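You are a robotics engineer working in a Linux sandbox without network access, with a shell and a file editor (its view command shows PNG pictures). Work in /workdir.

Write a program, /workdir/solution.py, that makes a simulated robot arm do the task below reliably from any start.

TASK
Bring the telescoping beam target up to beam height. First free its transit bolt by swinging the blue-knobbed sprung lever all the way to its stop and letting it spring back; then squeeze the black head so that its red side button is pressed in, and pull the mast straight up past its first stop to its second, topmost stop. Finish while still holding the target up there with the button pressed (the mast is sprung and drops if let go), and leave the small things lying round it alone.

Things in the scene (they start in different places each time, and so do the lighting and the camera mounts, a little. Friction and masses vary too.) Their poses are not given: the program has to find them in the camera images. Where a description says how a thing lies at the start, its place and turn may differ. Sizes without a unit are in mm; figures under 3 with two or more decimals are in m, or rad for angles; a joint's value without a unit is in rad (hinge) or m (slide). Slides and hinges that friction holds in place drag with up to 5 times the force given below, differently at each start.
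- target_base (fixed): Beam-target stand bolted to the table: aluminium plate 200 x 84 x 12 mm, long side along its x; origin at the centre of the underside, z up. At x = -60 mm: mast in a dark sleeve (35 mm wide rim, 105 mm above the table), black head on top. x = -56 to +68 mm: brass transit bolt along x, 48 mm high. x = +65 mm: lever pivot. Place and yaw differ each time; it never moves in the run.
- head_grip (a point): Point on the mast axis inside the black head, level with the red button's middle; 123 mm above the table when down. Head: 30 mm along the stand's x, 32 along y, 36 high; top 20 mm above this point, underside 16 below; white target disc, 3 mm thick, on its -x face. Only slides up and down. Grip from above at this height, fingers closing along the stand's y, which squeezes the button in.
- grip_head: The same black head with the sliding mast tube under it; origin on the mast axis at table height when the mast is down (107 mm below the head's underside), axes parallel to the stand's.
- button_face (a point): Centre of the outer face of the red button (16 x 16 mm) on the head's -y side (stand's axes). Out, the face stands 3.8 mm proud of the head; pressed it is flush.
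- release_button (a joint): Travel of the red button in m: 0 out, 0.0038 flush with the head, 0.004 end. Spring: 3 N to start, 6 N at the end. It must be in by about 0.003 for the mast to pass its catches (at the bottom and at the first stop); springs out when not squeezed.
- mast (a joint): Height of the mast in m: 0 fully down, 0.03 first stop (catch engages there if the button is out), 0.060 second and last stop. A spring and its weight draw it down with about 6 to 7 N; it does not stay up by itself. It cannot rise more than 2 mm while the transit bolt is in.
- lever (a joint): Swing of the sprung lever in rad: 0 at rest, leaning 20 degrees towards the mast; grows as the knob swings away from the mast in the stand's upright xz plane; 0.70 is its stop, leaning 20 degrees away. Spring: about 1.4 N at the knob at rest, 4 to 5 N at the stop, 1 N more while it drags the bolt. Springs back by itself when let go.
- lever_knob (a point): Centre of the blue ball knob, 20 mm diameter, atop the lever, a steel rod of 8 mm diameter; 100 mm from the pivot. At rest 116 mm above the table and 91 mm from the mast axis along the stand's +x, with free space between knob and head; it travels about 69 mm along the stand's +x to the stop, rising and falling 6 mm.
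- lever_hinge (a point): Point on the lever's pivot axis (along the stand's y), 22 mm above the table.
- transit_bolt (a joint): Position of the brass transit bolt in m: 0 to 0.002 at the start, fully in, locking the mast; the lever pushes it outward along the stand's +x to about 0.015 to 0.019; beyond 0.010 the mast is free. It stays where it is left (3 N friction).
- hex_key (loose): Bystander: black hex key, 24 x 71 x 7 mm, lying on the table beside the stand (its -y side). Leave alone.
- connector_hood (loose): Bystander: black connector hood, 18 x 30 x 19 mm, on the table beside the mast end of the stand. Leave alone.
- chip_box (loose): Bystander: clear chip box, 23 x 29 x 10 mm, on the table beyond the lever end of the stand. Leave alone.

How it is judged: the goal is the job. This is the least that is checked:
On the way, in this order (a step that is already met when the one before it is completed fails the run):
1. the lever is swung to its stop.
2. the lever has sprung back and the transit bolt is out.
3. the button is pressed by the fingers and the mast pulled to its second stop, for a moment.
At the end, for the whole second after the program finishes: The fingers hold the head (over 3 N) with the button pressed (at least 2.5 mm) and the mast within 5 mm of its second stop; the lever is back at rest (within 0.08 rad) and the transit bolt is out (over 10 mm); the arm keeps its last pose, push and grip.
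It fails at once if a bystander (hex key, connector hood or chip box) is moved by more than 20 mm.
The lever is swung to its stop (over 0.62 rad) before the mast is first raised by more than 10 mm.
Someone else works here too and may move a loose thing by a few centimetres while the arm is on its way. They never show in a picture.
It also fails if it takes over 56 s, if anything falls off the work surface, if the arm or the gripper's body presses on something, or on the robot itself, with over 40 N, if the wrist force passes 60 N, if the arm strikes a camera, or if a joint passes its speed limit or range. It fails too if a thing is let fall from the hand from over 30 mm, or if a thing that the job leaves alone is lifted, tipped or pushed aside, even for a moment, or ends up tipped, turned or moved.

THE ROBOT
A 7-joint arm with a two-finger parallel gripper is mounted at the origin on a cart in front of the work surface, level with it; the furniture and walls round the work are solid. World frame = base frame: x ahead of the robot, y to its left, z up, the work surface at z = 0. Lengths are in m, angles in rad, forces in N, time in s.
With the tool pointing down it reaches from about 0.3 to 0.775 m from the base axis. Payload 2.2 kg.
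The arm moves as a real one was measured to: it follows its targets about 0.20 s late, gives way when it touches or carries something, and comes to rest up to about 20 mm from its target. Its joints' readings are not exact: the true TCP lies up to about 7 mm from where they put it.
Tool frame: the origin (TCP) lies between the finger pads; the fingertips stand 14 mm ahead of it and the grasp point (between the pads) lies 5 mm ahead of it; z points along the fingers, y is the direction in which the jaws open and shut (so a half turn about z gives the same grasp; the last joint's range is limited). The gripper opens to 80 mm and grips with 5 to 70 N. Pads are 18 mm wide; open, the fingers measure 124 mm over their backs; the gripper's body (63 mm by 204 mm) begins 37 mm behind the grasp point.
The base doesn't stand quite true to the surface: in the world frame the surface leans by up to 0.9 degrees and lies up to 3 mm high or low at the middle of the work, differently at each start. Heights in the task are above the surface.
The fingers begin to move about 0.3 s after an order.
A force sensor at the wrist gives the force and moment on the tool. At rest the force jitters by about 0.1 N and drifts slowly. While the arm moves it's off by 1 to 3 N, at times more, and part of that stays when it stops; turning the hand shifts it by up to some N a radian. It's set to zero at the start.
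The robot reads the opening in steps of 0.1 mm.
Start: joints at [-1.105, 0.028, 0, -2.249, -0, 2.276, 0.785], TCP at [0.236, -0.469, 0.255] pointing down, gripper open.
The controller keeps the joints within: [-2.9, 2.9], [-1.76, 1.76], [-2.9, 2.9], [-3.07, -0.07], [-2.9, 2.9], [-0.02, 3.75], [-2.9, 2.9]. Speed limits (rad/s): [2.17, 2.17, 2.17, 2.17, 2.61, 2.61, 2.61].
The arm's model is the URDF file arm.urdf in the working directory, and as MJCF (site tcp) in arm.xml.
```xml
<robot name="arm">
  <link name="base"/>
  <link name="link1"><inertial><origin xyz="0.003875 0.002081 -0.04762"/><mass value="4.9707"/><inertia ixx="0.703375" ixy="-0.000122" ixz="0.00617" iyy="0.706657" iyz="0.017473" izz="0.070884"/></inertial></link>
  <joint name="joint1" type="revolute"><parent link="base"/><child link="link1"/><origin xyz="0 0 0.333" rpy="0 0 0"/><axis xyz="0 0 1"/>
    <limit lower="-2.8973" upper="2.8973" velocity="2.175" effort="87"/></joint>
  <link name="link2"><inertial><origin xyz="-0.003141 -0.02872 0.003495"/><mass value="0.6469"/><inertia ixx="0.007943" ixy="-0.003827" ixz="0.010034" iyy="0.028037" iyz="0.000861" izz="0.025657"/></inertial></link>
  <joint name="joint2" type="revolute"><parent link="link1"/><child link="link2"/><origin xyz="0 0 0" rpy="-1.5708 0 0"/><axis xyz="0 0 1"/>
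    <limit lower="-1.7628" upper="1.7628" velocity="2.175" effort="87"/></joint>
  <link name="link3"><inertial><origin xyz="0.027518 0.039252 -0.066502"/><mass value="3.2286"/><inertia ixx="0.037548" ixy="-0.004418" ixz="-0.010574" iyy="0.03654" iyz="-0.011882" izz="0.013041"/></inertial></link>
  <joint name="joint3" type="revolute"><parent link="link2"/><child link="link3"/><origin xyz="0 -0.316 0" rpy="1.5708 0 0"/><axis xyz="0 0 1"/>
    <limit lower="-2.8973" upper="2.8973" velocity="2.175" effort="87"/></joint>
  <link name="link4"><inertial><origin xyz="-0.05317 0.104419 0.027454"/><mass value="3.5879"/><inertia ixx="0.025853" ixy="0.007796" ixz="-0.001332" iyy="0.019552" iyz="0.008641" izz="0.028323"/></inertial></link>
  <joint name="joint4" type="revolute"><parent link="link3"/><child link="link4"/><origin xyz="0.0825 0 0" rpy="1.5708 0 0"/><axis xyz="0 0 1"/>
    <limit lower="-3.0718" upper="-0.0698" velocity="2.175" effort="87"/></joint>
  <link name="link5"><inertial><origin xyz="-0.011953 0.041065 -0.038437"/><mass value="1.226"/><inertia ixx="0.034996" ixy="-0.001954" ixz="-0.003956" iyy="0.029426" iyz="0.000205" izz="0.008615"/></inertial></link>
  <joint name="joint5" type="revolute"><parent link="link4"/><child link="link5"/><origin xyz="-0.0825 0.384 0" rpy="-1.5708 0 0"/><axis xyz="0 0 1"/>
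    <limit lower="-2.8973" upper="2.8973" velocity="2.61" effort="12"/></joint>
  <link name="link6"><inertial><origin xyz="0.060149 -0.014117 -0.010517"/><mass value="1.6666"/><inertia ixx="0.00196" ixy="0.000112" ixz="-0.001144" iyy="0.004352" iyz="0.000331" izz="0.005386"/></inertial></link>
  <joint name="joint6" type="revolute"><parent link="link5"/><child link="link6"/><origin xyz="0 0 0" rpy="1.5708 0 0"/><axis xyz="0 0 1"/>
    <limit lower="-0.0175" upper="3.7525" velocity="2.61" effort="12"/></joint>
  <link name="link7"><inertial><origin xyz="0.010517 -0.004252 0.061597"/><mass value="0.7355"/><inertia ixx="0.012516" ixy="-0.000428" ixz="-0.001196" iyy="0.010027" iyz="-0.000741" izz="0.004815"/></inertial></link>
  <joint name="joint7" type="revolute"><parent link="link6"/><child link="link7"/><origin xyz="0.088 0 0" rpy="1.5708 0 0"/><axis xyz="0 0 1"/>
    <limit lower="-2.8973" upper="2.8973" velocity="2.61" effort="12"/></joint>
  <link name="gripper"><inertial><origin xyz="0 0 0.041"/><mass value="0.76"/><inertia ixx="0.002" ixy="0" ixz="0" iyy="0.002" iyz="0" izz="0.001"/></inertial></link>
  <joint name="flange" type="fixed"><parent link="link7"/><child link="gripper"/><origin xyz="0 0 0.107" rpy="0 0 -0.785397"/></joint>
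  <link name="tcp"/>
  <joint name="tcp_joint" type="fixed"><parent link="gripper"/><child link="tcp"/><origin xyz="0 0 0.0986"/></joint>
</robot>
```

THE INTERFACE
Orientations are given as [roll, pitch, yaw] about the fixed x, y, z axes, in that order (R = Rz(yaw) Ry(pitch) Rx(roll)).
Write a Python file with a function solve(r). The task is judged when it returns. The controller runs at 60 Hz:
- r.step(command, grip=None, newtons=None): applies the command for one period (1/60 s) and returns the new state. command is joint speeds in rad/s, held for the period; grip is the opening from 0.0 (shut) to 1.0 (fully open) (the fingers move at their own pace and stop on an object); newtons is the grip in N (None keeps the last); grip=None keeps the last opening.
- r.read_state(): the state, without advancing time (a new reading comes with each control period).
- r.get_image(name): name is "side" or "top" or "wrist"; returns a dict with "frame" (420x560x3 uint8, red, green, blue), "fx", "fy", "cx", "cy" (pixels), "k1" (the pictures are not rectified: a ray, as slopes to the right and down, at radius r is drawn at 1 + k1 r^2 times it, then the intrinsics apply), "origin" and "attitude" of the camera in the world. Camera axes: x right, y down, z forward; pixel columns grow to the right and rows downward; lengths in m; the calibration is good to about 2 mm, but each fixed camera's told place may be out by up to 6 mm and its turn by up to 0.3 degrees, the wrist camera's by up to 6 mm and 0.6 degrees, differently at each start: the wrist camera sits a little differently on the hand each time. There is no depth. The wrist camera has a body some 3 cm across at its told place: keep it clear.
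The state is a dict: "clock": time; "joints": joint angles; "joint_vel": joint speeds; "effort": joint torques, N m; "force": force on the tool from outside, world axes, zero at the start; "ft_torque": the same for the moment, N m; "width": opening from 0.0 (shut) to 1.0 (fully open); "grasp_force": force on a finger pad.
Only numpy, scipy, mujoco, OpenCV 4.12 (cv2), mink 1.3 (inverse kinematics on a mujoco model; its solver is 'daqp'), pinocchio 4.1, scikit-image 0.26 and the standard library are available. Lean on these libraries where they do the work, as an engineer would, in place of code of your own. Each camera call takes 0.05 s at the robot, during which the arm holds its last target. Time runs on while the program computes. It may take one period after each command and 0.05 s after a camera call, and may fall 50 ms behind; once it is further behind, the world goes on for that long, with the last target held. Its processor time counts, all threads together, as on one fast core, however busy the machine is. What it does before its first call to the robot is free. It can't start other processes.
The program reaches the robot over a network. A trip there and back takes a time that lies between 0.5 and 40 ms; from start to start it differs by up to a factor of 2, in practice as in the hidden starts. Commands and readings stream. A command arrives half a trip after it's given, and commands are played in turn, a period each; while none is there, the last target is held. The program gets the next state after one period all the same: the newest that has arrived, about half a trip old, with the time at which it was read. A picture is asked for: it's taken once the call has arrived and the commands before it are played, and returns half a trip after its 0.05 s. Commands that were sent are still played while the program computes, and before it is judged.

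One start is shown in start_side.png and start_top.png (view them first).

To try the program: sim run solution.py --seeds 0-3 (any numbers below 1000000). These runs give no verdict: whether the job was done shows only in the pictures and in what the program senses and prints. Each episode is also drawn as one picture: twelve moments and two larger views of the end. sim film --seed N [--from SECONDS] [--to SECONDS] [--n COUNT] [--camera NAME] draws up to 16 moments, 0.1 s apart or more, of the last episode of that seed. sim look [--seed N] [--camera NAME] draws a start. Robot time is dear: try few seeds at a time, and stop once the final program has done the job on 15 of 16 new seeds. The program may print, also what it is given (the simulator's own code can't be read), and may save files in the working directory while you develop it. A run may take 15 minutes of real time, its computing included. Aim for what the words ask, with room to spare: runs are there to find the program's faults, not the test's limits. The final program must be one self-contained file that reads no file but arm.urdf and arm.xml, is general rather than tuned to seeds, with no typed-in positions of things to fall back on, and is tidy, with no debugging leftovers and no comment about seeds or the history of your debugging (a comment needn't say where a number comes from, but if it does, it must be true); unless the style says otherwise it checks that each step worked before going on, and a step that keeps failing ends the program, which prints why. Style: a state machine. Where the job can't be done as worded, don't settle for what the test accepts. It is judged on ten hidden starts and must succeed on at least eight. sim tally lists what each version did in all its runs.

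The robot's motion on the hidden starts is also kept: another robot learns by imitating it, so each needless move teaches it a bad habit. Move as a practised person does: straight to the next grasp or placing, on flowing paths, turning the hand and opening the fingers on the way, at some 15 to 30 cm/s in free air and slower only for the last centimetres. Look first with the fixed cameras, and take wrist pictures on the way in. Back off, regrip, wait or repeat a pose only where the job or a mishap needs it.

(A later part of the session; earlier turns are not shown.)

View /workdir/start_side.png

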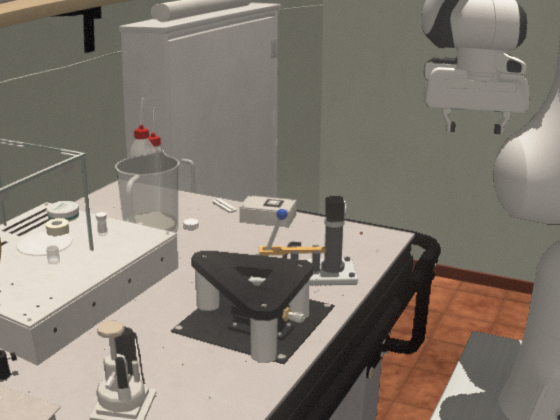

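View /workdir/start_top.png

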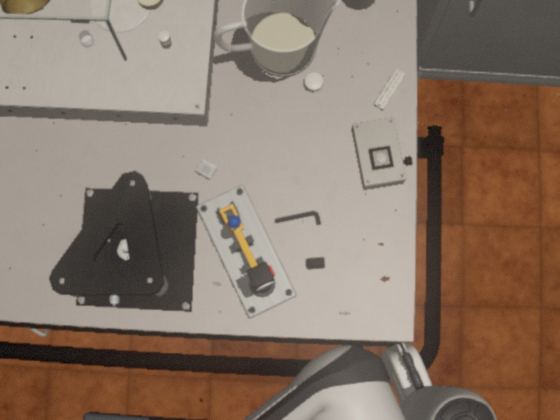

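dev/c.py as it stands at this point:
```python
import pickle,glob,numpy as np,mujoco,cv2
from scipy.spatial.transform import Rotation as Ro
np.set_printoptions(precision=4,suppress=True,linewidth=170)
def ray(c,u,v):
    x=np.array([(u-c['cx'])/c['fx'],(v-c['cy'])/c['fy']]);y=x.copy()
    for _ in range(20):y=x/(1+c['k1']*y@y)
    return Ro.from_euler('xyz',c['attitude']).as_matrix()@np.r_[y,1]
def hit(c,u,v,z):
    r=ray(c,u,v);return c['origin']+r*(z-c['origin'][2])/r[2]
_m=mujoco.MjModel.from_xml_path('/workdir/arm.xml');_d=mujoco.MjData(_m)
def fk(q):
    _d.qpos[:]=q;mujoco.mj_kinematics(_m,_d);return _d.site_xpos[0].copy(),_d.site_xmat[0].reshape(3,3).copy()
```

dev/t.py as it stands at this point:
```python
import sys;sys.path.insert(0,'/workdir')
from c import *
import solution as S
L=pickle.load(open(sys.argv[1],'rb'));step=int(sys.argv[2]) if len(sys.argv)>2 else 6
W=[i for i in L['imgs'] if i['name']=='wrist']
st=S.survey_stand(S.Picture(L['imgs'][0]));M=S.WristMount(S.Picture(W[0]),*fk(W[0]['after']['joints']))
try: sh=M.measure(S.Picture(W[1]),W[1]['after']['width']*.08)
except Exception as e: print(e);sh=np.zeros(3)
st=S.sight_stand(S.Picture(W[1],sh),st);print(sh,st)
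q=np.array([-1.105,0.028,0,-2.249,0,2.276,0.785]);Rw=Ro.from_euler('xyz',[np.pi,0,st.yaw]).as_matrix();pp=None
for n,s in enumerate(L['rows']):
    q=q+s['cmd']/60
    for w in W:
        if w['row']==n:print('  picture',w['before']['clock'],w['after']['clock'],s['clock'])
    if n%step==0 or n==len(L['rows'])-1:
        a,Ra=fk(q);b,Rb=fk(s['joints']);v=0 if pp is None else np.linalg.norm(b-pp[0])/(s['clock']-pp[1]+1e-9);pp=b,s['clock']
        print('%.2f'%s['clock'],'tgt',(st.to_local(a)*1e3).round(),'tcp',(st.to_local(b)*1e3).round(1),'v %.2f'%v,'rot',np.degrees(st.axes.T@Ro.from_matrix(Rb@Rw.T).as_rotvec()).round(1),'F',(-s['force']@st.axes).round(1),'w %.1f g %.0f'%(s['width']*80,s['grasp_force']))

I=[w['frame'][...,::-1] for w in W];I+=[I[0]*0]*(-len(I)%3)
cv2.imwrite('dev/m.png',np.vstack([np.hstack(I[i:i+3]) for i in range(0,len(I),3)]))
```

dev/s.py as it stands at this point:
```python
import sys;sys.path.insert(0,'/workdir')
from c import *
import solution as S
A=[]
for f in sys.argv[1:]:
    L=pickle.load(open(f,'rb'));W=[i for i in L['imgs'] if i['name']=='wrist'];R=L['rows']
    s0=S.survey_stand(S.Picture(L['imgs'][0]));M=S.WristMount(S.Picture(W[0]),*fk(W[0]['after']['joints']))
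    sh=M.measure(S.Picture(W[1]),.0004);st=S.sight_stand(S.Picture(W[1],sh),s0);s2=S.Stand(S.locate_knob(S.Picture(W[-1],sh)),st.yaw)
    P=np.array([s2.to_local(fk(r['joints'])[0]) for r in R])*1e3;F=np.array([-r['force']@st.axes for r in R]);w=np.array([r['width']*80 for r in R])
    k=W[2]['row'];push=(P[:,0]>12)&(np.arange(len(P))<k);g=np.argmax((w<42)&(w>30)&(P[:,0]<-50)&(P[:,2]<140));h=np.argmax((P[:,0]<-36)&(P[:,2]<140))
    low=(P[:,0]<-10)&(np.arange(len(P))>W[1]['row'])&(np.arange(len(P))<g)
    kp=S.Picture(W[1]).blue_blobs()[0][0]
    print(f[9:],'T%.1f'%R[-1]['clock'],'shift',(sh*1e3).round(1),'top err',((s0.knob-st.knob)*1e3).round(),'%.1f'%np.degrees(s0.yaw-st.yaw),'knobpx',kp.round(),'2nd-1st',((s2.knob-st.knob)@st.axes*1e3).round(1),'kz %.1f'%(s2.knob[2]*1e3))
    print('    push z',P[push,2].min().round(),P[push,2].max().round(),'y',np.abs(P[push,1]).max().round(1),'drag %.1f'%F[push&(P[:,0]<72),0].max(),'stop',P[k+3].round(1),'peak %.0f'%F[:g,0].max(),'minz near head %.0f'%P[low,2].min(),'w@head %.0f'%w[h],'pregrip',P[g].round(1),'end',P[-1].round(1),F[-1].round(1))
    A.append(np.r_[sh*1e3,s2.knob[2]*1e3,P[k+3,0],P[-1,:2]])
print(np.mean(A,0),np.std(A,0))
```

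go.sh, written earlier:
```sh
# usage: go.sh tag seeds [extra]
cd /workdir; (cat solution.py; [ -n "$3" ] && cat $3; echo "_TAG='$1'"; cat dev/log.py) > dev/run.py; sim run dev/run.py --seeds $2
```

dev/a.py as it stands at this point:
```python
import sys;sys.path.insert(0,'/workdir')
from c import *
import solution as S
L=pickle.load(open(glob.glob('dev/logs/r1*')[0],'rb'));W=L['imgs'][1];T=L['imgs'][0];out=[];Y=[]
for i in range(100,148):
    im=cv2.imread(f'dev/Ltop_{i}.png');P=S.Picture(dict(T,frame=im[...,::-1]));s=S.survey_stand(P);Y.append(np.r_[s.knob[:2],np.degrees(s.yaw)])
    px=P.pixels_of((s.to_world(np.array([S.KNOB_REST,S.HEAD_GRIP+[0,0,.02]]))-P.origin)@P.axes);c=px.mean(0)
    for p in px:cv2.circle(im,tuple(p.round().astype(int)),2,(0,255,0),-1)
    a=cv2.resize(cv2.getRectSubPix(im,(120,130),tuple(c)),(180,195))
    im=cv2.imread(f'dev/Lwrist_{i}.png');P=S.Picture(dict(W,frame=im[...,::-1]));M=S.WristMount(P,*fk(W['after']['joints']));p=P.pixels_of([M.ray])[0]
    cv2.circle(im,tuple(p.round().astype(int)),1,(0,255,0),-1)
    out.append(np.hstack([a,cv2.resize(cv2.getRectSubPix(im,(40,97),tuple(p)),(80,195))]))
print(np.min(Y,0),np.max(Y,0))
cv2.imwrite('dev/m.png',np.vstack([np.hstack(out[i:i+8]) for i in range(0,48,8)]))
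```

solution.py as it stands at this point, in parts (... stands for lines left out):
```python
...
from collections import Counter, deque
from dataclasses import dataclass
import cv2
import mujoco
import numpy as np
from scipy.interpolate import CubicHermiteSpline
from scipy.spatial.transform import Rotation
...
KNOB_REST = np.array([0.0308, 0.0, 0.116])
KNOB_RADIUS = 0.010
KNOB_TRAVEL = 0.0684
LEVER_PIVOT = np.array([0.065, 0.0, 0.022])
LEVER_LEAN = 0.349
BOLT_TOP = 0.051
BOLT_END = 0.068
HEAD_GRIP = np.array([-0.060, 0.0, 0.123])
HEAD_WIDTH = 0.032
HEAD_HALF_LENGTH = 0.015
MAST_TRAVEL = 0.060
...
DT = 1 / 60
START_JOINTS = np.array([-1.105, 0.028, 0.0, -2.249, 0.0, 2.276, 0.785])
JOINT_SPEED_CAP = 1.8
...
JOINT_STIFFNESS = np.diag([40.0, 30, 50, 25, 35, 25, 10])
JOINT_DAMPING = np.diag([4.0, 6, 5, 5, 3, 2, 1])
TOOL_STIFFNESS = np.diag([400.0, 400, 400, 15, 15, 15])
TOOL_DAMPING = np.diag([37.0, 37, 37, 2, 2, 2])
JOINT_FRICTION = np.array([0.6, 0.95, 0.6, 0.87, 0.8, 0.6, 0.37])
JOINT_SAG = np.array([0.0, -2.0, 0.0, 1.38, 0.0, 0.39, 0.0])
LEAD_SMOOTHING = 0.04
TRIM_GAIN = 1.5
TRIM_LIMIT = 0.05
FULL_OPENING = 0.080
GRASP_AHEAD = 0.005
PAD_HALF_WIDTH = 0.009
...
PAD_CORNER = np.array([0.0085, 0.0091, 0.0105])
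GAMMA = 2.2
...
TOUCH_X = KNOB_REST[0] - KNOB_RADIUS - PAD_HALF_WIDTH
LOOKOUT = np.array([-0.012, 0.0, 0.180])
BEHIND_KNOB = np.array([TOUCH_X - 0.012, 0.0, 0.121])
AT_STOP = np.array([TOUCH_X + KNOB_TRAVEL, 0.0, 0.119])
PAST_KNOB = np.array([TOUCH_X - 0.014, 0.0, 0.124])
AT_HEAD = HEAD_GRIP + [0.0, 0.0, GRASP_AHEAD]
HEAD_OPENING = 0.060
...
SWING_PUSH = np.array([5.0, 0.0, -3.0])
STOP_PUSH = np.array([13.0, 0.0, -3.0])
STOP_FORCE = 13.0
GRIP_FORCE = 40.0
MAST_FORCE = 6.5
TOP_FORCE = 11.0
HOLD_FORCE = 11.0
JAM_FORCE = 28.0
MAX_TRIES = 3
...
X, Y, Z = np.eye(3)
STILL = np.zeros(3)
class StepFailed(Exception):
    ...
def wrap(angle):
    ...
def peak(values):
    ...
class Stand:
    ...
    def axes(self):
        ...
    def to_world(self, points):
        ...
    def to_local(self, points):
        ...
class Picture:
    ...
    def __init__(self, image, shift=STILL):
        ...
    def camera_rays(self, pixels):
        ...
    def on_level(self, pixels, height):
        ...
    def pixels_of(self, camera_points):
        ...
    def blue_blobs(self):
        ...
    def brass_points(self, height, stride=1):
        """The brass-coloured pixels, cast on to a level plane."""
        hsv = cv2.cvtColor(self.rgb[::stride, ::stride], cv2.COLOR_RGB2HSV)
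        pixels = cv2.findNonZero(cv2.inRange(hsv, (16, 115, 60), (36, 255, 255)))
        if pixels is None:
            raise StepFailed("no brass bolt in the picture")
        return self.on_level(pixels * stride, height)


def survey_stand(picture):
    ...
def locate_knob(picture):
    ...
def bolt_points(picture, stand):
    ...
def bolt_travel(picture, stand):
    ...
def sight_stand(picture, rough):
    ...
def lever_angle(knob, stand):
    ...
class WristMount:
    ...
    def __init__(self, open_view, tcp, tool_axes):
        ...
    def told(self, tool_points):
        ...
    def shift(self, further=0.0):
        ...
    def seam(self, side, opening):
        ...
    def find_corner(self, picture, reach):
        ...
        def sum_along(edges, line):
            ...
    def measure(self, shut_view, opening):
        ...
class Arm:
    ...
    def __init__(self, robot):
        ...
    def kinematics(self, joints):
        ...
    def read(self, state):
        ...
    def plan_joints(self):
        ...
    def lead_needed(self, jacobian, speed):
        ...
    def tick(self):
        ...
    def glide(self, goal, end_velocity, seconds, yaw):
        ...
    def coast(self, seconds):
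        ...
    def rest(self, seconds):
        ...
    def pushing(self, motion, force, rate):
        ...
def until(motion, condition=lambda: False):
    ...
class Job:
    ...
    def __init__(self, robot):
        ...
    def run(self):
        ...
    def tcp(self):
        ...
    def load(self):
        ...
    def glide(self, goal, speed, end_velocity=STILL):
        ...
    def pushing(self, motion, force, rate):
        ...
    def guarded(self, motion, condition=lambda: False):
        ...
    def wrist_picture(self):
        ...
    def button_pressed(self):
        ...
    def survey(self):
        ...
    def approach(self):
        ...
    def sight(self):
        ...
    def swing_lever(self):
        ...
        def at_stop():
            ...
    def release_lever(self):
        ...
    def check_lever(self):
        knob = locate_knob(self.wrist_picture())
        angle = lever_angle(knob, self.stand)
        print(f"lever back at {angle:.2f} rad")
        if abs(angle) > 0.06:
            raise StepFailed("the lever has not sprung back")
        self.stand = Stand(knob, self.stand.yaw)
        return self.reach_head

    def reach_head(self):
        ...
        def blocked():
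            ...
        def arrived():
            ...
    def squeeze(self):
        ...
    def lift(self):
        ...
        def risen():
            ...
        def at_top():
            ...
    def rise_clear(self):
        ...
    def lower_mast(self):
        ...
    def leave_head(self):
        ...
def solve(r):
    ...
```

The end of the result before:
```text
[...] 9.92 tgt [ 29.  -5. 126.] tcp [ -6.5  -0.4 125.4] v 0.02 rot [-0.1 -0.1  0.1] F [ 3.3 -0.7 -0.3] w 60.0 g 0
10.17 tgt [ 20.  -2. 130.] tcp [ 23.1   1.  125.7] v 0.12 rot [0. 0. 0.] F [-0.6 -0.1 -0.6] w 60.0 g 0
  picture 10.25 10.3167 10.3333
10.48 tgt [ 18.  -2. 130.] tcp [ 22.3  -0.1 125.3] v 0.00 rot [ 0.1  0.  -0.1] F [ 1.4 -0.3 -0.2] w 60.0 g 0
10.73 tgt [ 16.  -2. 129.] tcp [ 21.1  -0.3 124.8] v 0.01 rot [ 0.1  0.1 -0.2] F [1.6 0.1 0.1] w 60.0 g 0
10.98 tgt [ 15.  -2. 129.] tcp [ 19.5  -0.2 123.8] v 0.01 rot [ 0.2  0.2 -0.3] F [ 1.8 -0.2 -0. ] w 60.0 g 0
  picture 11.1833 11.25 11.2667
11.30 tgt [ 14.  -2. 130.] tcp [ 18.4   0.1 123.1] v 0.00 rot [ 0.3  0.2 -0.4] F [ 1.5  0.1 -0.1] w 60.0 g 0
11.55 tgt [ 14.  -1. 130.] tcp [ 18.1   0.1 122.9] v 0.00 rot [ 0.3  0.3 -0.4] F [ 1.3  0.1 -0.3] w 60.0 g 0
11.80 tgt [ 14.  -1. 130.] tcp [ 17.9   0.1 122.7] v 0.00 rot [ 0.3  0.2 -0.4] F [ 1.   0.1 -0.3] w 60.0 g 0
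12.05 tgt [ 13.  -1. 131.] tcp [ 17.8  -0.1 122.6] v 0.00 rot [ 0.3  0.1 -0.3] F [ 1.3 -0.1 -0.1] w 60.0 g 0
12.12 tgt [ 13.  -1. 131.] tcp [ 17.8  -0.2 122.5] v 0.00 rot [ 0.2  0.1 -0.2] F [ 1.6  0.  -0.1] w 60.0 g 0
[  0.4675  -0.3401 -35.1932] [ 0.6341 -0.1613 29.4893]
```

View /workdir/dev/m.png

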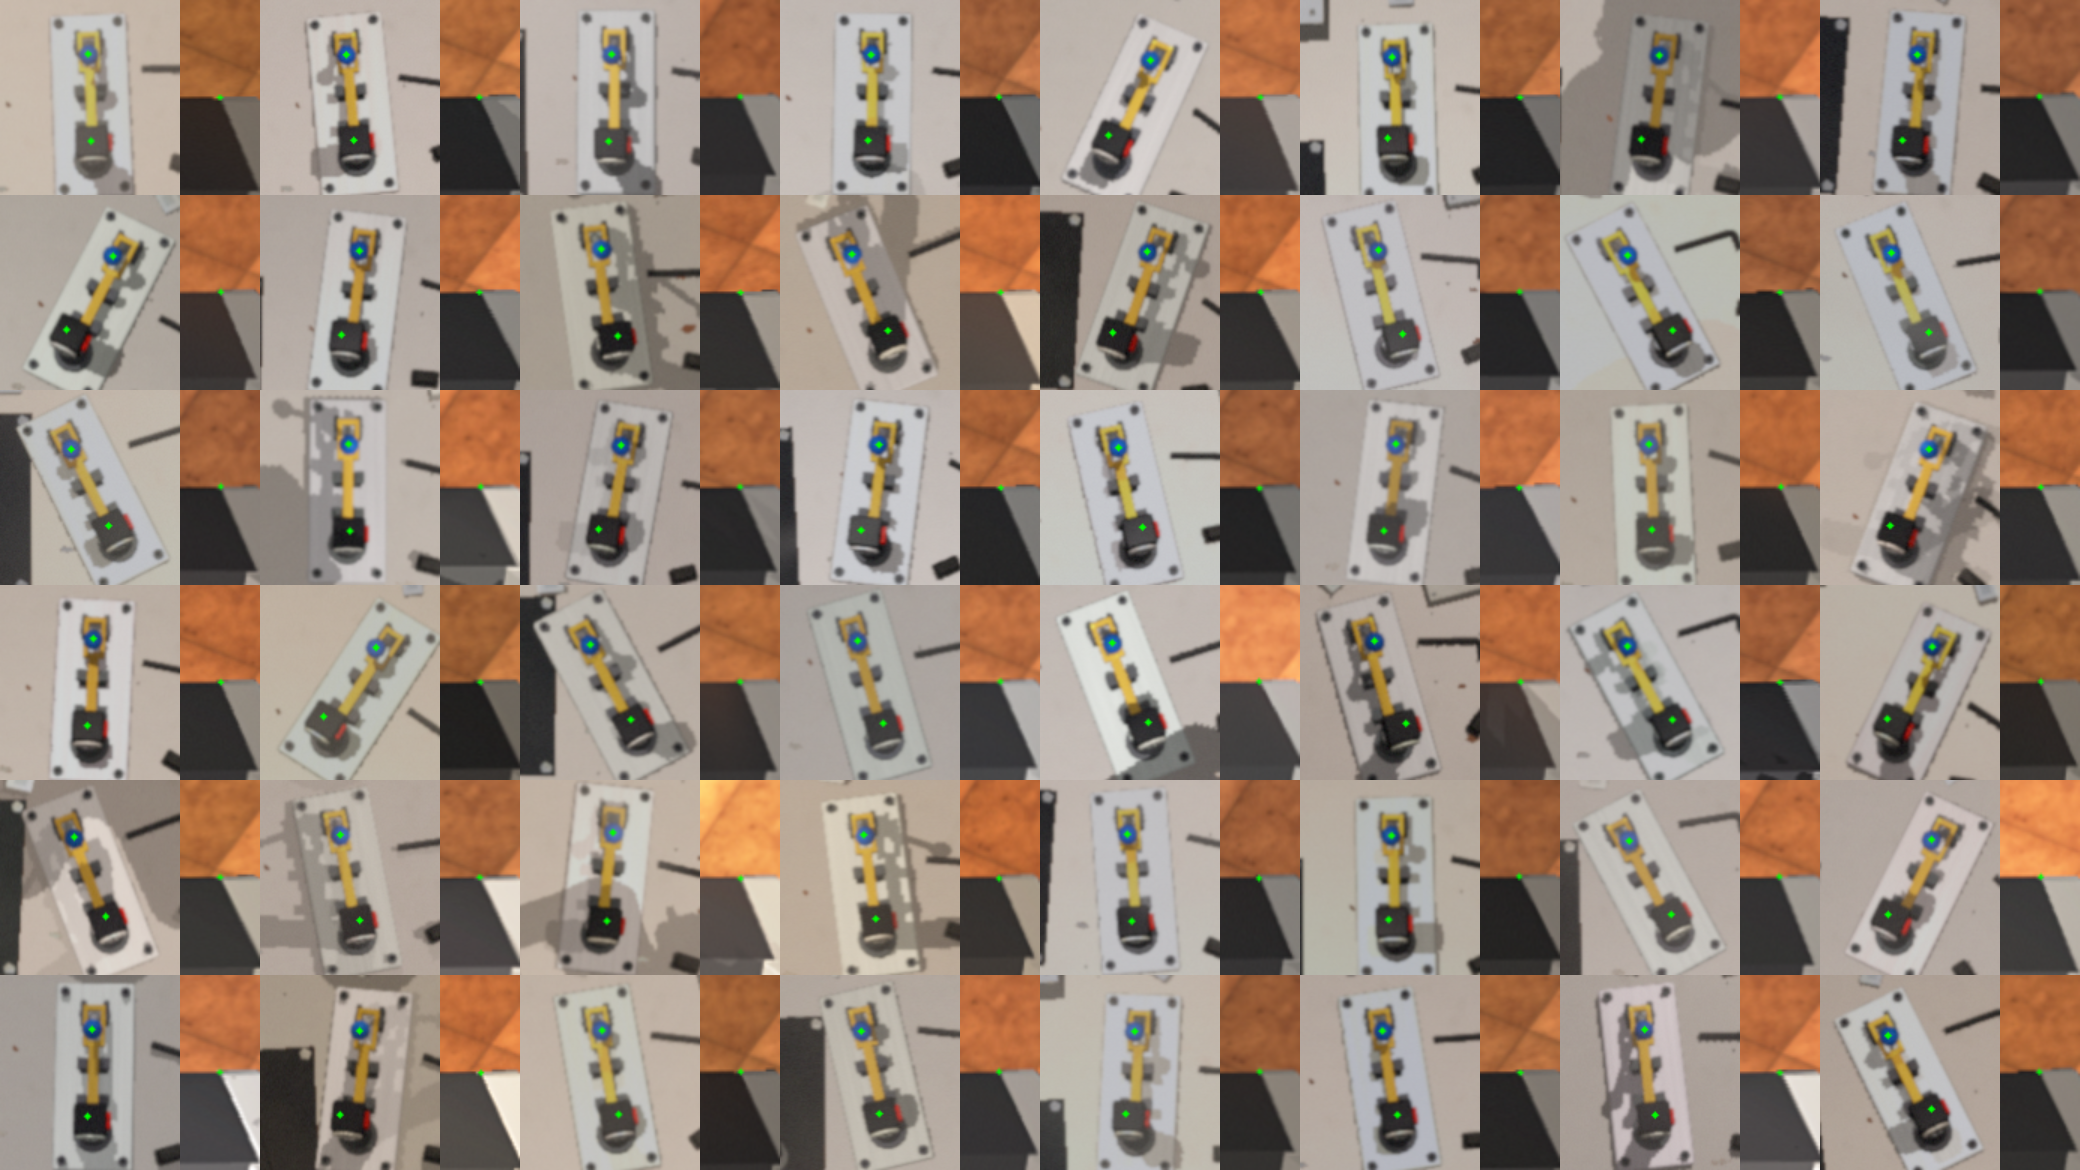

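```bash
cd /workdir; sed -i 's/if abs(angle) > 0.06:/if angle > 0.06:/' solution.py
cat > dev/a.py <<'E'
import sys;sys.path.insert(0,'/workdir')
from c import *
import solution as S
L=pickle.load(open(glob.glob('dev/logs/r1*')[0],'rb'));T=L['imgs'][0];A=[]
for i in range(100,148):
    im=cv2.imread(f'dev/Ltop_{i}.png');P=S.Picture(dict(T,frame=im[...,::-1]));s=S.survey_stand(P);hsv=cv2.cvtColor(im,cv2.COLOR_BGR2HSV)
    f=lambda pts:np.array([hsv[int(v+.5),int(u+.5)] for u,v in P.pixels_of((s.to_world(np.array(pts))-P.origin)@P.axes)])
    b=np.median(f([[x,0,.05] for x in np.linspace(-.02,.01,9)]),0);t=f([[x,y,0] for x in np.linspace(-.05,.1,9) for y in(-.07,-.03,.03)])
    c=P.blue_blobs();k=P.rgb[int(c[0][0][1]+.5),int(c[0][0][0]+.5)].astype(float)
    A.append(np.r_[b,np.percentile(t[:,1],90),len(c),c[0][1],k[2]-k[0],k[0]/k[2]])
print(np.min(A,0),np.max(A,0),np.sort(np.array(A)[:,1])[:8],sep='\n')
E
python3 dev/a.py
cat > dev/fault.py <<'E'

_n=Counter()
_rh=Job.reach_head
def reach_head(self):
    global AT_HEAD
    _n['c']+=1;keep=AT_HEAD
    if _n['c']==1: AT_HEAD=AT_HEAD+[.019,0,0]
    try: return _rh(self)
    finally: AT_HEAD=keep
Job.reach_head=reach_head
E
bash dev/go.sh f2 7 dev/fault.py; python3 dev/t.py dev/logs/f2* 12 | tail -42
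```

```text
[ 20.     128.     145.      12.8      1.       5.4523  88.       0.1506]
[ 28.     189.     225.      50.       1.       6.5594 156.       0.5056]
[128. 135. 139. 139. 144. 148. 148. 149.]
seed 7: ran (12.26 s)
  peaks (forces smoothed over 0.04 s; joint_speed as a share of its limit): {'wrist_N': 35.15, 'joint_speed': 0.24}
  printed:
    lever at 0.71 rad under 14 N, bolt out 23 mm
    lever back at 0.00 rad
    lift failed, trying again: the hand met 29 N
    lever back at 0.00 rad
    mast up 60.4 mm under 11 N, fingers 31.6 mm apart
    done: holding the target at its top stop
    /workdir/dev/logs/f2_27102854.pkl
seed 7 drawn, picture: /workdir/pics/film_12_7.png
1 run
3.20 tgt [ 88.  -4. 116.] tcp [ 54.5  -1.1 123.3] v 0.12 rot [-0.4 -0.1  0. ] F [ 5.1  1.2 -4.8] w 0.4 g 2
3.40 tgt [ 96.  -4. 118.] tcp [ 74.5  -2.  122. ] v 0.10 rot [-0.3 -0.1 -0.1] F [ 5.8  0.7 -4.9] w 0.4 g 3
3.60 tgt [103.  -1. 119.] tcp [ 82.8  -2.5 120.4] v 0.04 rot [-0.2 -0.1 -0.1] F [ 9.7 -1.2 -7.5] w 0.4 g 5
3.80 tgt [116.   1. 120.] tcp [ 83.3  -2.4 120.6] v 0.00 rot [ 0.   0.4 -0.1] F [13.5  0.  -5. ] w 0.4 g 6
  picture 3.8333 3.9 3.9167
4.07 tgt [ 78.   0. 130.] tcp [ 83.3  -2.6 120.6] v 0.00 rot [ 0.1  0.9 -0.1] F [12.8 -1.8 -5.3] w 0.4 g 6
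4.27 tgt [ 44.   1. 132.] tcp [ 75.1  -2.6 121. ] v 0.04 rot [-0.4  0.1 -0.1] F [ 2.7 -1.5 -2.7] w 0.4 g 2
4.47 tgt [ 15.   2. 134.] tcp [ 47.7  -1.8 121.1] v 0.14 rot [-0.2  0.2 -0.1] F [ 1.9 -1.7  2.1] w 0.4 g 1
4.67 tgt [ -8.   2. 134.] tcp [ 18.1  -1.8 117.8] v 0.15 rot [-0.1  0.2 -0.2] F [ 2.4 -0.5  1.8] w 0.4 g 1
  picture 4.8 4.8667 4.8833
4.93 tgt [-25.   1. 135.] tcp [ -8.6  -3.7 122. ] v 0.10 rot [-0.4 -0.2 -0.2] F [2.  0.1 0. ] w 20.2 g 0
5.13 tgt [-41.   3. 138.] tcp [-21.1  -2.  124.4] v 0.06 rot [-0.5 -0.3 -0.1] F [ 0.7 -0.2  0.3] w 40.0 g 0
5.33 tgt [-46.   2. 138.] tcp [-36.6  -0.8 127. ] v 0.08 rot [-0.3 -0.2 -0. ] F [ 1.4 -0.3  0.1] w 58.2 g 0
5.53 tgt [-40.  -0. 135.] tcp [-42.9  -0.4 128.5] v 0.03 rot [-0.3 -0.   0. ] F [ 1.1 -0.7 -0.1] w 60.0 g 0
5.73 tgt [-40.  -0. 135.] tcp [-41.8   0.7 128.7] v 0.01 rot [-0.2 -0.1  0.2] F [ 0.6 -0.3 -0.3] w 46.8 g 0
5.93 tgt [-40.   0. 140.] tcp [-41.7   2.2 128.5] v 0.01 rot [-0.1  0.1  0.3] F [-1.9 -5.7 -2.8] w 31.4 g 40
6.13 tgt [-42.   2. 172.] tcp [-41.5   2.3 129.5] v 0.01 rot [-0.1  0.   0.2] F [0.9 0.3 6.5] w 31.4 g 40
6.33 tgt [-40.  -0. 180.] tcp [-41.6   2.2 131. ] v 0.01 rot [ 0.4 -0.2  0.3] F [-4.9  5.  30.3] w 31.4 g 40
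6.53 tgt [-37.  -1. 147.] tcp [-41.7   2.2 130.5] v 0.00 rot [ 0.7 -0.2  0.3] F [-1.9  2.1 15.6] w 31.4 g 40
6.73 tgt [-36.  -1. 141.] tcp [-41.5   2.3 129.7] v 0.00 rot [0.3 0.1 0.3] F [ 1.7 -0.1  5.4] w 31.4 g 40
6.93 tgt [-39.   0. 141.] tcp [-41.5   2.3 129.5] v 0.00 rot [0.1 0.1 0.3] F [ 1.7 -0.1  5.3] w 31.4 g 40
7.13 tgt [-40.   1. 136.] tcp [-41.7   2.5 128.7] v 0.00 rot [0.1 0.2 0.3] F [-1.6  3.4  5.3] w 31.4 g 40
7.33 tgt [-40.   1. 136.] tcp [-41.6   2.4 128.6] v 0.00 rot [0.1 0.2 0.3] F [0.1 1.7 1.1] w 31.4 g 40
7.53 tgt [-40.   1. 136.] tcp [-41.6   2.4 128.6] v 0.00 rot [0.1 0.2 0.3] F [ 0.5 -0.7  0. ] w 39.8 g 0
7.73 tgt [-28.  -0. 130.] tcp [-41.6   2.4 128.6] v 0.00 rot [0.1 0.2 0.3] F [ 0.4 -0.5 -0.1] w 58.1 g 0
7.93 tgt [ -0.  -5. 126.] tcp [-33.1   2.5 128.6] v 0.04 rot [0.1 0.  0.2] F [ 1.5 -0.4  0.4] w 60.0 g 0
8.13 tgt [  5.  -5. 129.] tcp [ -7.1   3.1 126.8] v 0.13 rot [ 0.1 -0.1  0.1] F [ 0.2 -1.2 -0.6] w 60.0 g 0
8.33 tgt [ -1.  -2. 130.] tcp [  2.2   2.5 124.5] v 0.05 rot [ 0.2 -0.2 -0.1] F [ 0.8 -0.8  0.4] w 60.0 g 0
  picture 8.3667 8.4333 8.45
8.60 tgt [-21.   1. 135.] tcp [ -0.5   0.1 123.9] v 0.01 rot [ 0.1 -0.  -0.3] F [-0.  -0.3 -0.3] w 60.0 g 0
8.80 tgt [-44.   2. 137.] tcp [-14.2  -0.2 123.4] v 0.07 rot [-0.  -0.2 -0.1] F [ 0.6 -0.2  0.2] w 60.0 g 0
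9.00 tgt [-62.   3. 138.] tcp [-36.9  -0.7 125.3] v 0.11 rot [-0.1 -0.2 -0.1] F [ 0.1 -0.9  0.4] w 60.0 g 0
9.20 tgt [-67.   2. 137.] tcp [-55.8   0.3 127.7] v 0.10 rot [-0.1 -0.1  0. ] F [ 0.6 -0.4  0.5] w 60.0 g 0
9.40 tgt [-60.  -1. 135.] tcp [-62.2   1.3 128.9] v 0.03 rot [-0.1  0.   0.1] F [ 0.6 -0.5  0.1] w 60.0 g 0
9.60 tgt [-60.  -1. 135.] tcp [-62.2   1.3 128.9] v 0.00 rot [-0.1  0.   0.1] F [ 0.6 -0.5 -0.2] w 46.8 g 0
9.80 tgt [-61.   0. 140.] tcp [-62.2   3.1 129. ] v 0.01 rot [0.  0.2 0.2] F [-3.8 -3.7  5. ] w 31.6 g 40
10.00 tgt [-64.   3. 172.] tcp [-62.    3.1 130. ] v 0.00 rot [0.  0.2 0.1] F [ 0.9 -2.   6.5] w 31.6 g 40
10.20 tgt [-64.   3. 194.] tcp [-62.3   2.9 146.3] v 0.08 rot [-0.   0.1  0.1] F [ 1.7 -0.6  7.5] w 31.6 g 40
10.40 tgt [-63.   2. 209.] tcp [-62.8   2.8 171. ] v 0.12 rot [-0.2 -0.1  0.1] F [0.5 2.3 5.8] w 31.6 g 40
10.60 tgt [-62.   2. 214.] tcp [-63.1   2.6 187.6] v 0.08 rot [-0.1 -0.   0.1] F [-0.2  1.3  6.2] w 31.6 g 40
10.80 tgt [-60.   0. 215.] tcp [-63.1   2.6 189.4] v 0.01 rot [-0.1 -0.   0.1] F [-1.2  2.3 10.4] w 31.6 g 40
10.95 tgt [-60.   0. 216.] tcp [-63.1   2.6 189.4] v 0.00 rot [-0.1 -0.   0.1] F [-1.4  2.1 11.1] w 31.6 g 40
```

```bash
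cd /workdir; sed -i 's/(16, 115, 60)/(16, 92, 60)/' solution.py; python3 dev/s.py dev/logs/r3* dev/logs/r2* | grep shift; python3 dev/a.py | head -2; sed -n 1,400p solution.py; awk 'length>100' solution.py
```

```text
r3_25632973.pkl T7.1 shift [-2.5  3.3 -1.1] top err [-2.  3. -1.] -2.1 knobpx [257. 121.] 2nd-1st [-0.2  0.7  0.2] kz 117.2
r3_26002916.pkl T7.0 shift [-1.5 -1.3  2.2] top err [-1. -1.  0.] -0.4 knobpx [245. 143.] 2nd-1st [0.6 0.3 0.2] kz 115.9
r3_29362757.pkl T7.4 shift [-1.2  1.4 -4.2] top err [-6.  3. -5.] -2.6 knobpx [250. 122.] 2nd-1st [-0.1 -0.   0.6] kz 121.3
r2_26002916.pkl T8.3 shift [-1.5 -1.3  2.2] top err [-1. -1.  0.] -0.4 knobpx [245. 143.] 2nd-1st [0.7 0.4 0.2] kz 115.9
r2_26192998.pkl T8.7 shift [-1.7 -5.3 -1.9] top err [ 4.  5. -1.] -3.6 knobpx [264. 167.] 2nd-1st [-1.4  1.   1. ] kz 117.8
[ 20.     129.     145.      12.8      1.       5.4523  88.       0.1506]
[ 28.     194.     224.      50.4      1.       6.5594 156.       0.5056]
"""Free the beam target's transit bolt, then pull its mast up to the top stop.

The hand points down throughout, its x axis along the stand's. The shut fingers
drop in between head and knob, push the lever to its stop and let it follow them
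back; they open on the way to the head, squeeze it and lift.

Units: m, rad, N, s. Stand coordinates are those of target_base.
"""
from collections import Counter, deque
from dataclasses import dataclass

import cv2
import mujoco
import numpy as np
from scipy.interpolate import CubicHermiteSpline
from scipy.spatial.transform import Rotation

# The stand
KNOB_REST = np.array([0.0308, 0.0, 0.116])
KNOB_RADIUS = 0.010
KNOB_TRAVEL = 0.0684
LEVER_PIVOT = np.array([0.065, 0.0, 0.022])
LEVER_LEAN = 0.349
BOLT_TOP = 0.051
BOLT_END = 0.068
HEAD_GRIP = np.array([-0.060, 0.0, 0.123])
HEAD_WIDTH = 0.032
HEAD_HALF_LENGTH = 0.015
MAST_TRAVEL = 0.060

# The robot
DT = 1 / 60
START_JOINTS = np.array([-1.105, 0.028, 0.0, -2.249, 0.0, 2.276, 0.785])
JOINT_SPEED_CAP = 1.8
# How the arm follows its targets: springs and dampers at the joints and at the tool,
# joint friction, a steady torque error and a delay.
JOINT_STIFFNESS = np.diag([40.0, 30, 50, 25, 35, 25, 10])
JOINT_DAMPING = np.diag([4.0, 6, 5, 5, 3, 2, 1])
TOOL_STIFFNESS = np.diag([400.0, 400, 400, 15, 15, 15])
TOOL_DAMPING = np.diag([37.0, 37, 37, 2, 2, 2])
JOINT_FRICTION = np.array([0.6, 0.95, 0.6, 0.87, 0.8, 0.6, 0.37])
JOINT_SAG = np.array([0.0, -2.0, 0.0, 1.38, 0.0, 0.39, 0.0])
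LEAD_SMOOTHING = 0.04
TRIM_GAIN = 1.5
TRIM_LIMIT = 0.05
FULL_OPENING = 0.080
GRASP_AHEAD = 0.005
PAD_HALF_WIDTH = 0.009
# The pad's outer corner as the wrist camera sees it, in the tool frame, fingers shut.
PAD_CORNER = np.array([0.0085, 0.0091, 0.0105])
GAMMA = 2.2

# The plan: TCP places in stand coordinates
TOUCH_X = KNOB_REST[0] - KNOB_RADIUS - PAD_HALF_WIDTH
LOOKOUT = np.array([-0.012, 0.0, 0.180])
BEHIND_KNOB = np.array([TOUCH_X - 0.012, 0.0, 0.121])
AT_STOP = np.array([TOUCH_X + KNOB_TRAVEL, 0.0, 0.119])
PAST_KNOB = np.array([TOUCH_X - 0.014, 0.0, 0.124])
AT_HEAD = HEAD_GRIP + [0.0, 0.0, GRASP_AHEAD]
HEAD_OPENING = 0.060

# The plan: forces. The pushes bear down a little, as the turning ball drags the fingers up.
SWING_PUSH = np.array([5.0, 0.0, -3.0])
STOP_PUSH = np.array([13.0, 0.0, -3.0])
STOP_FORCE = 13.0
GRIP_FORCE = 40.0
MAST_FORCE = 6.5
TOP_FORCE = 11.0
HOLD_FORCE = 11.0
JAM_FORCE = 28.0
MAX_TRIES = 3

cv2.setNumThreads(1)

X, Y, Z = np.eye(3)
STILL = np.zeros(3)


class StepFailed(Exception):
    """A step's check did not pass."""


def wrap(angle):
    return (angle + np.pi) % (2 * np.pi) - np.pi


def peak(values):
    """The index of the highest value, between samples."""
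    best = int(np.clip(values.argmax(), 1, len(values) - 2))
    left, middle, right = values[best - 1:best + 2]
    return best + np.clip((right - left) / (2 * (2 * middle - left - right) + 1e-9), -1, 1)


@dataclass
class Stand:
    """The stand's pose, as the world place of the resting knob and a yaw."""
    knob: np.ndarray
    yaw: float

    @property
    def axes(self):
        c, s = np.cos(self.yaw), np.sin(self.yaw)
        return np.array([[c, -s, 0.0], [s, c, 0.0], [0.0, 0.0, 1.0]])

    def to_world(self, points):
        return self.knob + (points - KNOB_REST) @ self.axes.T

    def to_local(self, points):
        return KNOB_REST + (points - self.knob) @ self.axes


# ---------------------------------------------------------------- vision

class Picture:
    """A frame with its camera; `shift` corrects the told place, in camera axes."""

    def __init__(self, image, shift=STILL):
        self.rgb = np.ascontiguousarray(image["frame"])
        self.matrix = np.array([[image["fx"], 0, image["cx"]],
                                [0, image["fy"], image["cy"]], [0, 0, 1.0]])
        self.distortion = np.array([image["k1"], 0, 0, 0.0])
        self.axes = Rotation.from_euler("xyz", image["attitude"]).as_matrix()
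        self.origin = np.asarray(image["origin"]) + self.axes @ shift

    def camera_rays(self, pixels):
        pixels = np.asarray(pixels, float).reshape(-1, 1, 2)
        slopes = cv2.undistortPoints(pixels, self.matrix, self.distortion)[:, 0]
        rays = np.column_stack([slopes, np.ones(len(slopes))])
        return rays / np.linalg.norm(rays, axis=1, keepdims=True)

    def on_level(self, pixels, height):
        rays = self.camera_rays(pixels) @ self.axes.T
        return self.origin + rays * (height - self.origin[2]) / rays[:, 2:]

    def pixels_of(self, camera_points):
        return cv2.projectPoints(np.asarray(camera_points, float), STILL, STILL,
                                 self.matrix, self.distortion)[0][:, 0]

    def blue_blobs(self):
        """Centre and radius in pixels of each round blue patch, largest first."""
        red, _, blue = cv2.split(self.rgb)
        mask = (cv2.subtract(blue, red) > 30) & (cv2.multiply(blue, 0.72) > red)
        outlines, _ = cv2.findContours(mask.view(np.uint8), cv2.RETR_EXTERNAL,
                                       cv2.CHAIN_APPROX_SIMPLE)
        blobs = []
        for outline in outlines:
            centre, radius = cv2.minEnclosingCircle(outline)
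            if radius > 3 and cv2.contourArea(outline) > 0.5 * np.pi * radius ** 2:
                blobs.append((np.array(centre), radius))
        return sorted(blobs, key=lambda blob: -blob[1])

    def brass_points(self, height, stride=1):
        """The brass-coloured pixels, cast on to a level plane."""
        hsv = cv2.cvtColor(self.rgb[::stride, ::stride], cv2.COLOR_RGB2HSV)
        pixels = cv2.findNonZero(cv2.inRange(hsv, (16, 92, 60), (36, 255, 255)))
        if pixels is None:
            raise StepFailed("no brass bolt in the picture")
        return self.on_level(pixels * stride, height)


def survey_stand(picture):
    """Rough stand pose from above: a blue ball lying over a long brass bar."""
    brass = picture.brass_points(BOLT_TOP)
    for centre, _ in picture.blue_blobs():
        knob = picture.on_level(centre, KNOB_REST[2])[0]
        bar = (brass - knob)[:, :2]
        bar = bar[np.linalg.norm(bar, axis=1) < 0.095]
        if len(bar) < 60:
            continue
        axis = cv2.fitLine(bar.astype(np.float32), cv2.DIST_HUBER, 0, 1e-4, 1e-3)[:2, 0]
        low, high = np.percentile(bar @ axis, [2, 98])
        if 0.07 < high - low < 0.14:
            if high > -low:  # the bar reaches further on the mast's side of the knob
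                axis = -axis
            return Stand(knob, float(np.arctan2(axis[1], axis[0])))
    raise StepFailed("the stand is not in the top picture")


def locate_knob(picture):
    """World place of the knob, from the cone of rays that graze the ball."""
    blobs = picture.blue_blobs()
    if not blobs or blobs[0][1] < 12:
        raise StepFailed("the knob is not in the wrist picture")
    centre, radius = blobs[0]
    turns = np.linspace(0, 2 * np.pi, 72, endpoint=False)
    spokes = np.column_stack([np.cos(turns), np.sin(turns)])
    radii = np.arange(0.75 * radius, radius + 6, 0.5)
    grid = (centre + spokes[:, None] * radii[:, None]).astype(np.float32)
    colours = cv2.remap(picture.rgb, grid, None, cv2.INTER_LINEAR,
                        borderMode=cv2.BORDER_REPLICATE).astype(float)
    blue = colours[..., 2] - colours[..., 0] > 20
    at_rim = np.roll(blue, 3, axis=1) & ~np.roll(blue, -3, axis=1)
    change = np.linalg.norm(np.gradient(colours ** GAMMA, axis=1), axis=2) * at_rim
    weights = np.maximum(change - 0.3 * change.max(axis=1, keepdims=True), 0) + 1e-9
    rim = centre + spokes * (weights @ radii / weights.sum(axis=1))[:, None]
    rays = picture.camera_rays(rim)
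    keep = np.ones(len(rays), bool)
    for _ in range(4):
        axis = np.linalg.lstsq(rays[keep], np.ones(keep.sum()), rcond=None)[0]
        half_angle = np.arccos(1 / np.linalg.norm(axis))
        axis /= np.linalg.norm(axis)
        misfit = np.abs(np.arccos(rays @ axis) - half_angle) * picture.matrix[0, 0]
        keep = misfit < max(0.5, 2.5 * np.median(misfit))
    if np.median(misfit) > 0.8:
        raise StepFailed("the knob's outline is not round")
    return picture.origin + picture.axes @ axis * KNOB_RADIUS / np.sin(half_angle)


def bolt_points(picture, stand):
    """Stand coordinates of the brass seen along the stand's middle."""
    height = stand.to_world(BOLT_TOP * Z)[2]
    points = stand.to_local(picture.brass_points(height, stride=2))
    points = points[(np.abs(points[:, 1]) < 0.022) & (np.abs(points[:, 0] - 0.02) < 0.08)]
    if len(points) < 100:
        raise StepFailed("the bolt is not in the wrist picture")
    return points


def bolt_travel(picture, stand):
    """How far the bolt's outer end lies beyond where it is when fully in."""
    return np.percentile(bolt_points(picture, stand)[:, 0], 99.5) - BOLT_END


def sight_stand(picture, rough):
    """Stand pose from the wrist: the resting knob, and the bolt's centre line for yaw."""
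    stand = Stand(locate_knob(picture), rough.yaw)
    if np.linalg.norm(stand.knob - rough.knob) > 0.04:
        raise StepFailed("the knob is not where the top picture put it")
    points = bolt_points(picture, stand)
    slices = np.round(points[:, 0] / 0.002)
    middles = []
    for index in np.unique(slices):
        across = points[slices == index, 1]
        if np.ptp(across) > 0.007:
            middles.append((index * 0.002, (across.min() + across.max()) / 2))
    middles = np.array(middles, np.float32)
    if len(middles) < 15 or np.ptp(middles[:, 0]) < 0.06:
        raise StepFailed("too little of the bolt is in the wrist picture")
    dx, dy = cv2.fitLine(middles, cv2.DIST_L1, 0, 1e-5, 1e-4)[:2, 0]
    return Stand(stand.knob, rough.yaw + float(np.arctan(dy / dx)))


def lever_angle(knob, stand):
    arm = stand.to_local(knob) - LEVER_PIVOT
    return np.arctan2(arm[0], arm[2]) + LEVER_LEAN


class WristMount:
    """Finds how far the wrist camera sits from its told place, from the finger pads it sees.

    The open right pad's corner gives a ray; how far along it the pad lies follows from
    where the seams between dark pad and light finger are once the fingers have shut.
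    """

    def __init__(self, open_view, tcp, tool_axes):
        self.turn = open_view.axes.T @ tool_axes
        self.offset = open_view.axes.T @ (tcp - open_view.origin)
        self.corner = self.told(PAD_CORNER + FULL_OPENING / 2 * Y)
        self.ray = self.corner / np.linalg.norm(self.corner)
        for reach in (44, 5):
            self.ray = open_view.camera_rays(self.find_corner(open_view, reach))[0]

    def told(self, tool_points):
        """Camera coordinates of points on the hand, were the camera at its told place."""
        return tool_points @ self.turn.T + self.offset

    def shift(self, further=0.0):
        return self.corner - np.multiply.outer(np.linalg.norm(self.corner) + further, self.ray)

    def seam(self, side, opening):
        corner = (PAD_CORNER + opening / 2 * Y) * [1, side, 1]
        return self.told(corner - np.outer(np.linspace(0.001, 0.012, 16), Z))

    def find_corner(self, picture, reach):
        """The pixel where the seam meets the fingertip's edge."""
        tones = np.sqrt(cv2.GaussianBlur(picture.rgb.astype(np.float32), (0, 0), 0.8))
        across = cv2.Sobel(tones[..., 2], -1, 1, 0)
        down = -cv2.Sobel(tones[..., 0], -1, 0, 1)
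        tip = self.corner + np.outer(np.linspace(-0.008, 0.0, 16), self.turn[:, 1])
        size = (2 * reach + 1, 2 * reach + 1)

        def sum_along(edges, line):
            pixels = picture.pixels_of(line - self.shift()).tolist()
            return np.maximum(sum(cv2.getRectSubPix(edges, size, at) for at in pixels), 0)

        score = sum_along(across, self.seam(1, FULL_OPENING)) * sum_along(down, tip)
        row, column = np.unravel_index(score.argmax(), score.shape)
        move = np.array([peak(score[row]), peak(score[:, column])]) - reach
        return picture.pixels_of([self.corner - self.shift()])[0] + move

    def measure(self, shut_view, opening):
        """The camera's true place less its told place, in its own axes."""
        further = np.arange(-0.010, 0.010, 0.0002)
        across = cv2.Sobel(shut_view.rgb[..., 2], cv2.CV_32F, 1, 0, scale=0.25)
        contrasts = []
        for side in (1, -1):
            points = self.seam(side, opening) - self.shift(further)[:, None]
            grid = shut_view.pixels_of(points.reshape(-1, 3)).reshape(len(further), -1, 2)
            edges = cv2.remap(across, grid.astype(np.float32), None, cv2.INTER_LINEAR)
            contrasts.append(side * edges.mean(axis=1))
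        score = sum(contrasts)
        if min(contrast[score.argmax()] for contrast in contrasts) < 6:
            raise StepFailed("the finger pads are not clear in the wrist picture")
        return self.shift(np.interp(peak(score), np.arange(len(further)), further))


# ---------------------------------------------------------------- motion

class Arm:
    """Steers the downward hand along smooth paths, leading its lag, friction and load."""

    def __init__(self, robot):
        self.model = mujoco.MjModel.from_xml_path("arm.xml")
        self.model.opt.gravity[:] = 0
        self.data = mujoco.MjData(self.model)
        self.robot = robot
        self.read(robot.read_state())
        self.planned = np.array(self.state["joints"])
        self.planned_speed = np.zeros(7)
        self.history = deque(maxlen=14)
        self.sent = START_JOINTS.copy()
        self.lead = self.sent - self.planned
        self.trim = np.zeros(7)
        self.trimming = True
        self.place = self.tcp.copy()
        self.velocity = STILL
        self.push = STILL
        self.yaw = np.arctan2(self.axes[1, 0], self.axes[0, 0])
        self.opening = FULL_OPENING

    def kinematics(self, joints):
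        self.data.qpos[:] = joints
        mujoco.mj_kinematics(self.model, self.data)
        site = self.data.site("tcp")
        return site.xpos.copy(), site.xmat.reshape(3, 3).copy()

    def read(self, state):
        self.state = state
        self.tcp, self.axes = self.kinematics(state["joints"])
        self.force = np.asarray(state["force"])
        self.width = state["width"] * FULL_OPENING

    def plan_joints(self):
        """Advance the planned joints to self.place and self.yaw; returns the Jacobian."""
        place, axes = self.kinematics(self.planned)
        mujoco.mj_comPos(self.model, self.data)
        jacobian = np.zeros((6, 7))
        mujoco.mj_jacSite(self.model, self.data, jacobian[:3], jacobian[3:], 0)
        wanted = Rotation.from_euler("xyz", [np.pi, 0, self.yaw]).as_matrix()
        turn = Rotation.from_matrix(wanted @ axes.T).as_rotvec()
        turn[:2] *= 0.1  # level out gently
        move = np.linalg.pinv(jacobian, 1e-3) @ np.r_[self.place - place, turn]
        limits = self.model.jnt_range
        self.planned = np.clip(self.planned + move, limits[:, 0] + 0.15, limits[:, 1] - 0.15)
        return jacobian

    def lead_needed(self, jacobian, speed):
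        """How far the target must stand ahead of the arm to move it so and exert self.push."""
        self.data.qacc[:] = np.clip((speed - self.planned_speed) / DT, -3, 3)
        inertial = np.zeros(7)
        mujoco.mj_comVel(self.model, self.data)
        mujoco.mj_rne(self.model, self.data, 1, inertial)
        torque = (inertial + JOINT_SAG + JOINT_FRICTION * np.tanh(speed / 0.02)
                  + (JOINT_DAMPING + jacobian.T @ TOOL_DAMPING @ jacobian) @ speed
                  + jacobian[:3].T @ self.push)
        return np.linalg.solve(JOINT_STIFFNESS + jacobian.T @ TOOL_STIFFNESS @ jacobian, torque)

    def tick(self):
        """One control period."""
        before = self.planned
        jacobian = self.plan_joints()
        speed = (self.planned - before) / DT
        self.lead += (self.lead_needed(jacobian, speed) - self.lead) * DT / (DT + LEAD_SMOOTHING)
        self.planned_speed = speed

        command = (self.planned + self.lead + self.trim - self.sent) / DT
        command /= max(1.0, np.abs(command).max() / JOINT_SPEED_CAP)
        self.sent += command * DT
        self.read(self.robot.step(command, grip=self.opening / FULL_OPENING, newtons=GRIP_FORCE))

        self.history.append((self.place, self.planned))
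        if self.trimming:  # against the nearest recent point of the path, as lateness is no error
            _, expected = min(self.history, key=lambda entry: np.linalg.norm(entry[0] - self.tcp))
            self.trim += TRIM_GAIN * DT * (expected - self.state["joints"])
            self.trim = np.clip(self.trim, -TRIM_LIMIT, TRIM_LIMIT)

    def glide(self, goal, end_velocity, seconds, yaw):
        """Move on a cubic that keeps the present velocity; yields after each period."""
        count = max(1, round(seconds / DT))
        times = np.arange(1, count + 1) * DT
        path = CubicHermiteSpline([0, times[-1]], [self.place, goal], [self.velocity, end_velocity])
        share = np.minimum(times / (0.9 * times[-1]), 1)
        yaws = self.yaw + wrap(yaw - self.yaw) * share ** 2 * (3 - 2 * share)
        for self.place, self.velocity, self.yaw in zip(path(times), path(times, 1), yaws):
            self.tick()
            yield

    def coast(self, seconds):
        """Carry on at the present velocity; yields after each period."""
        for _ in range(round(seconds / DT)):
```

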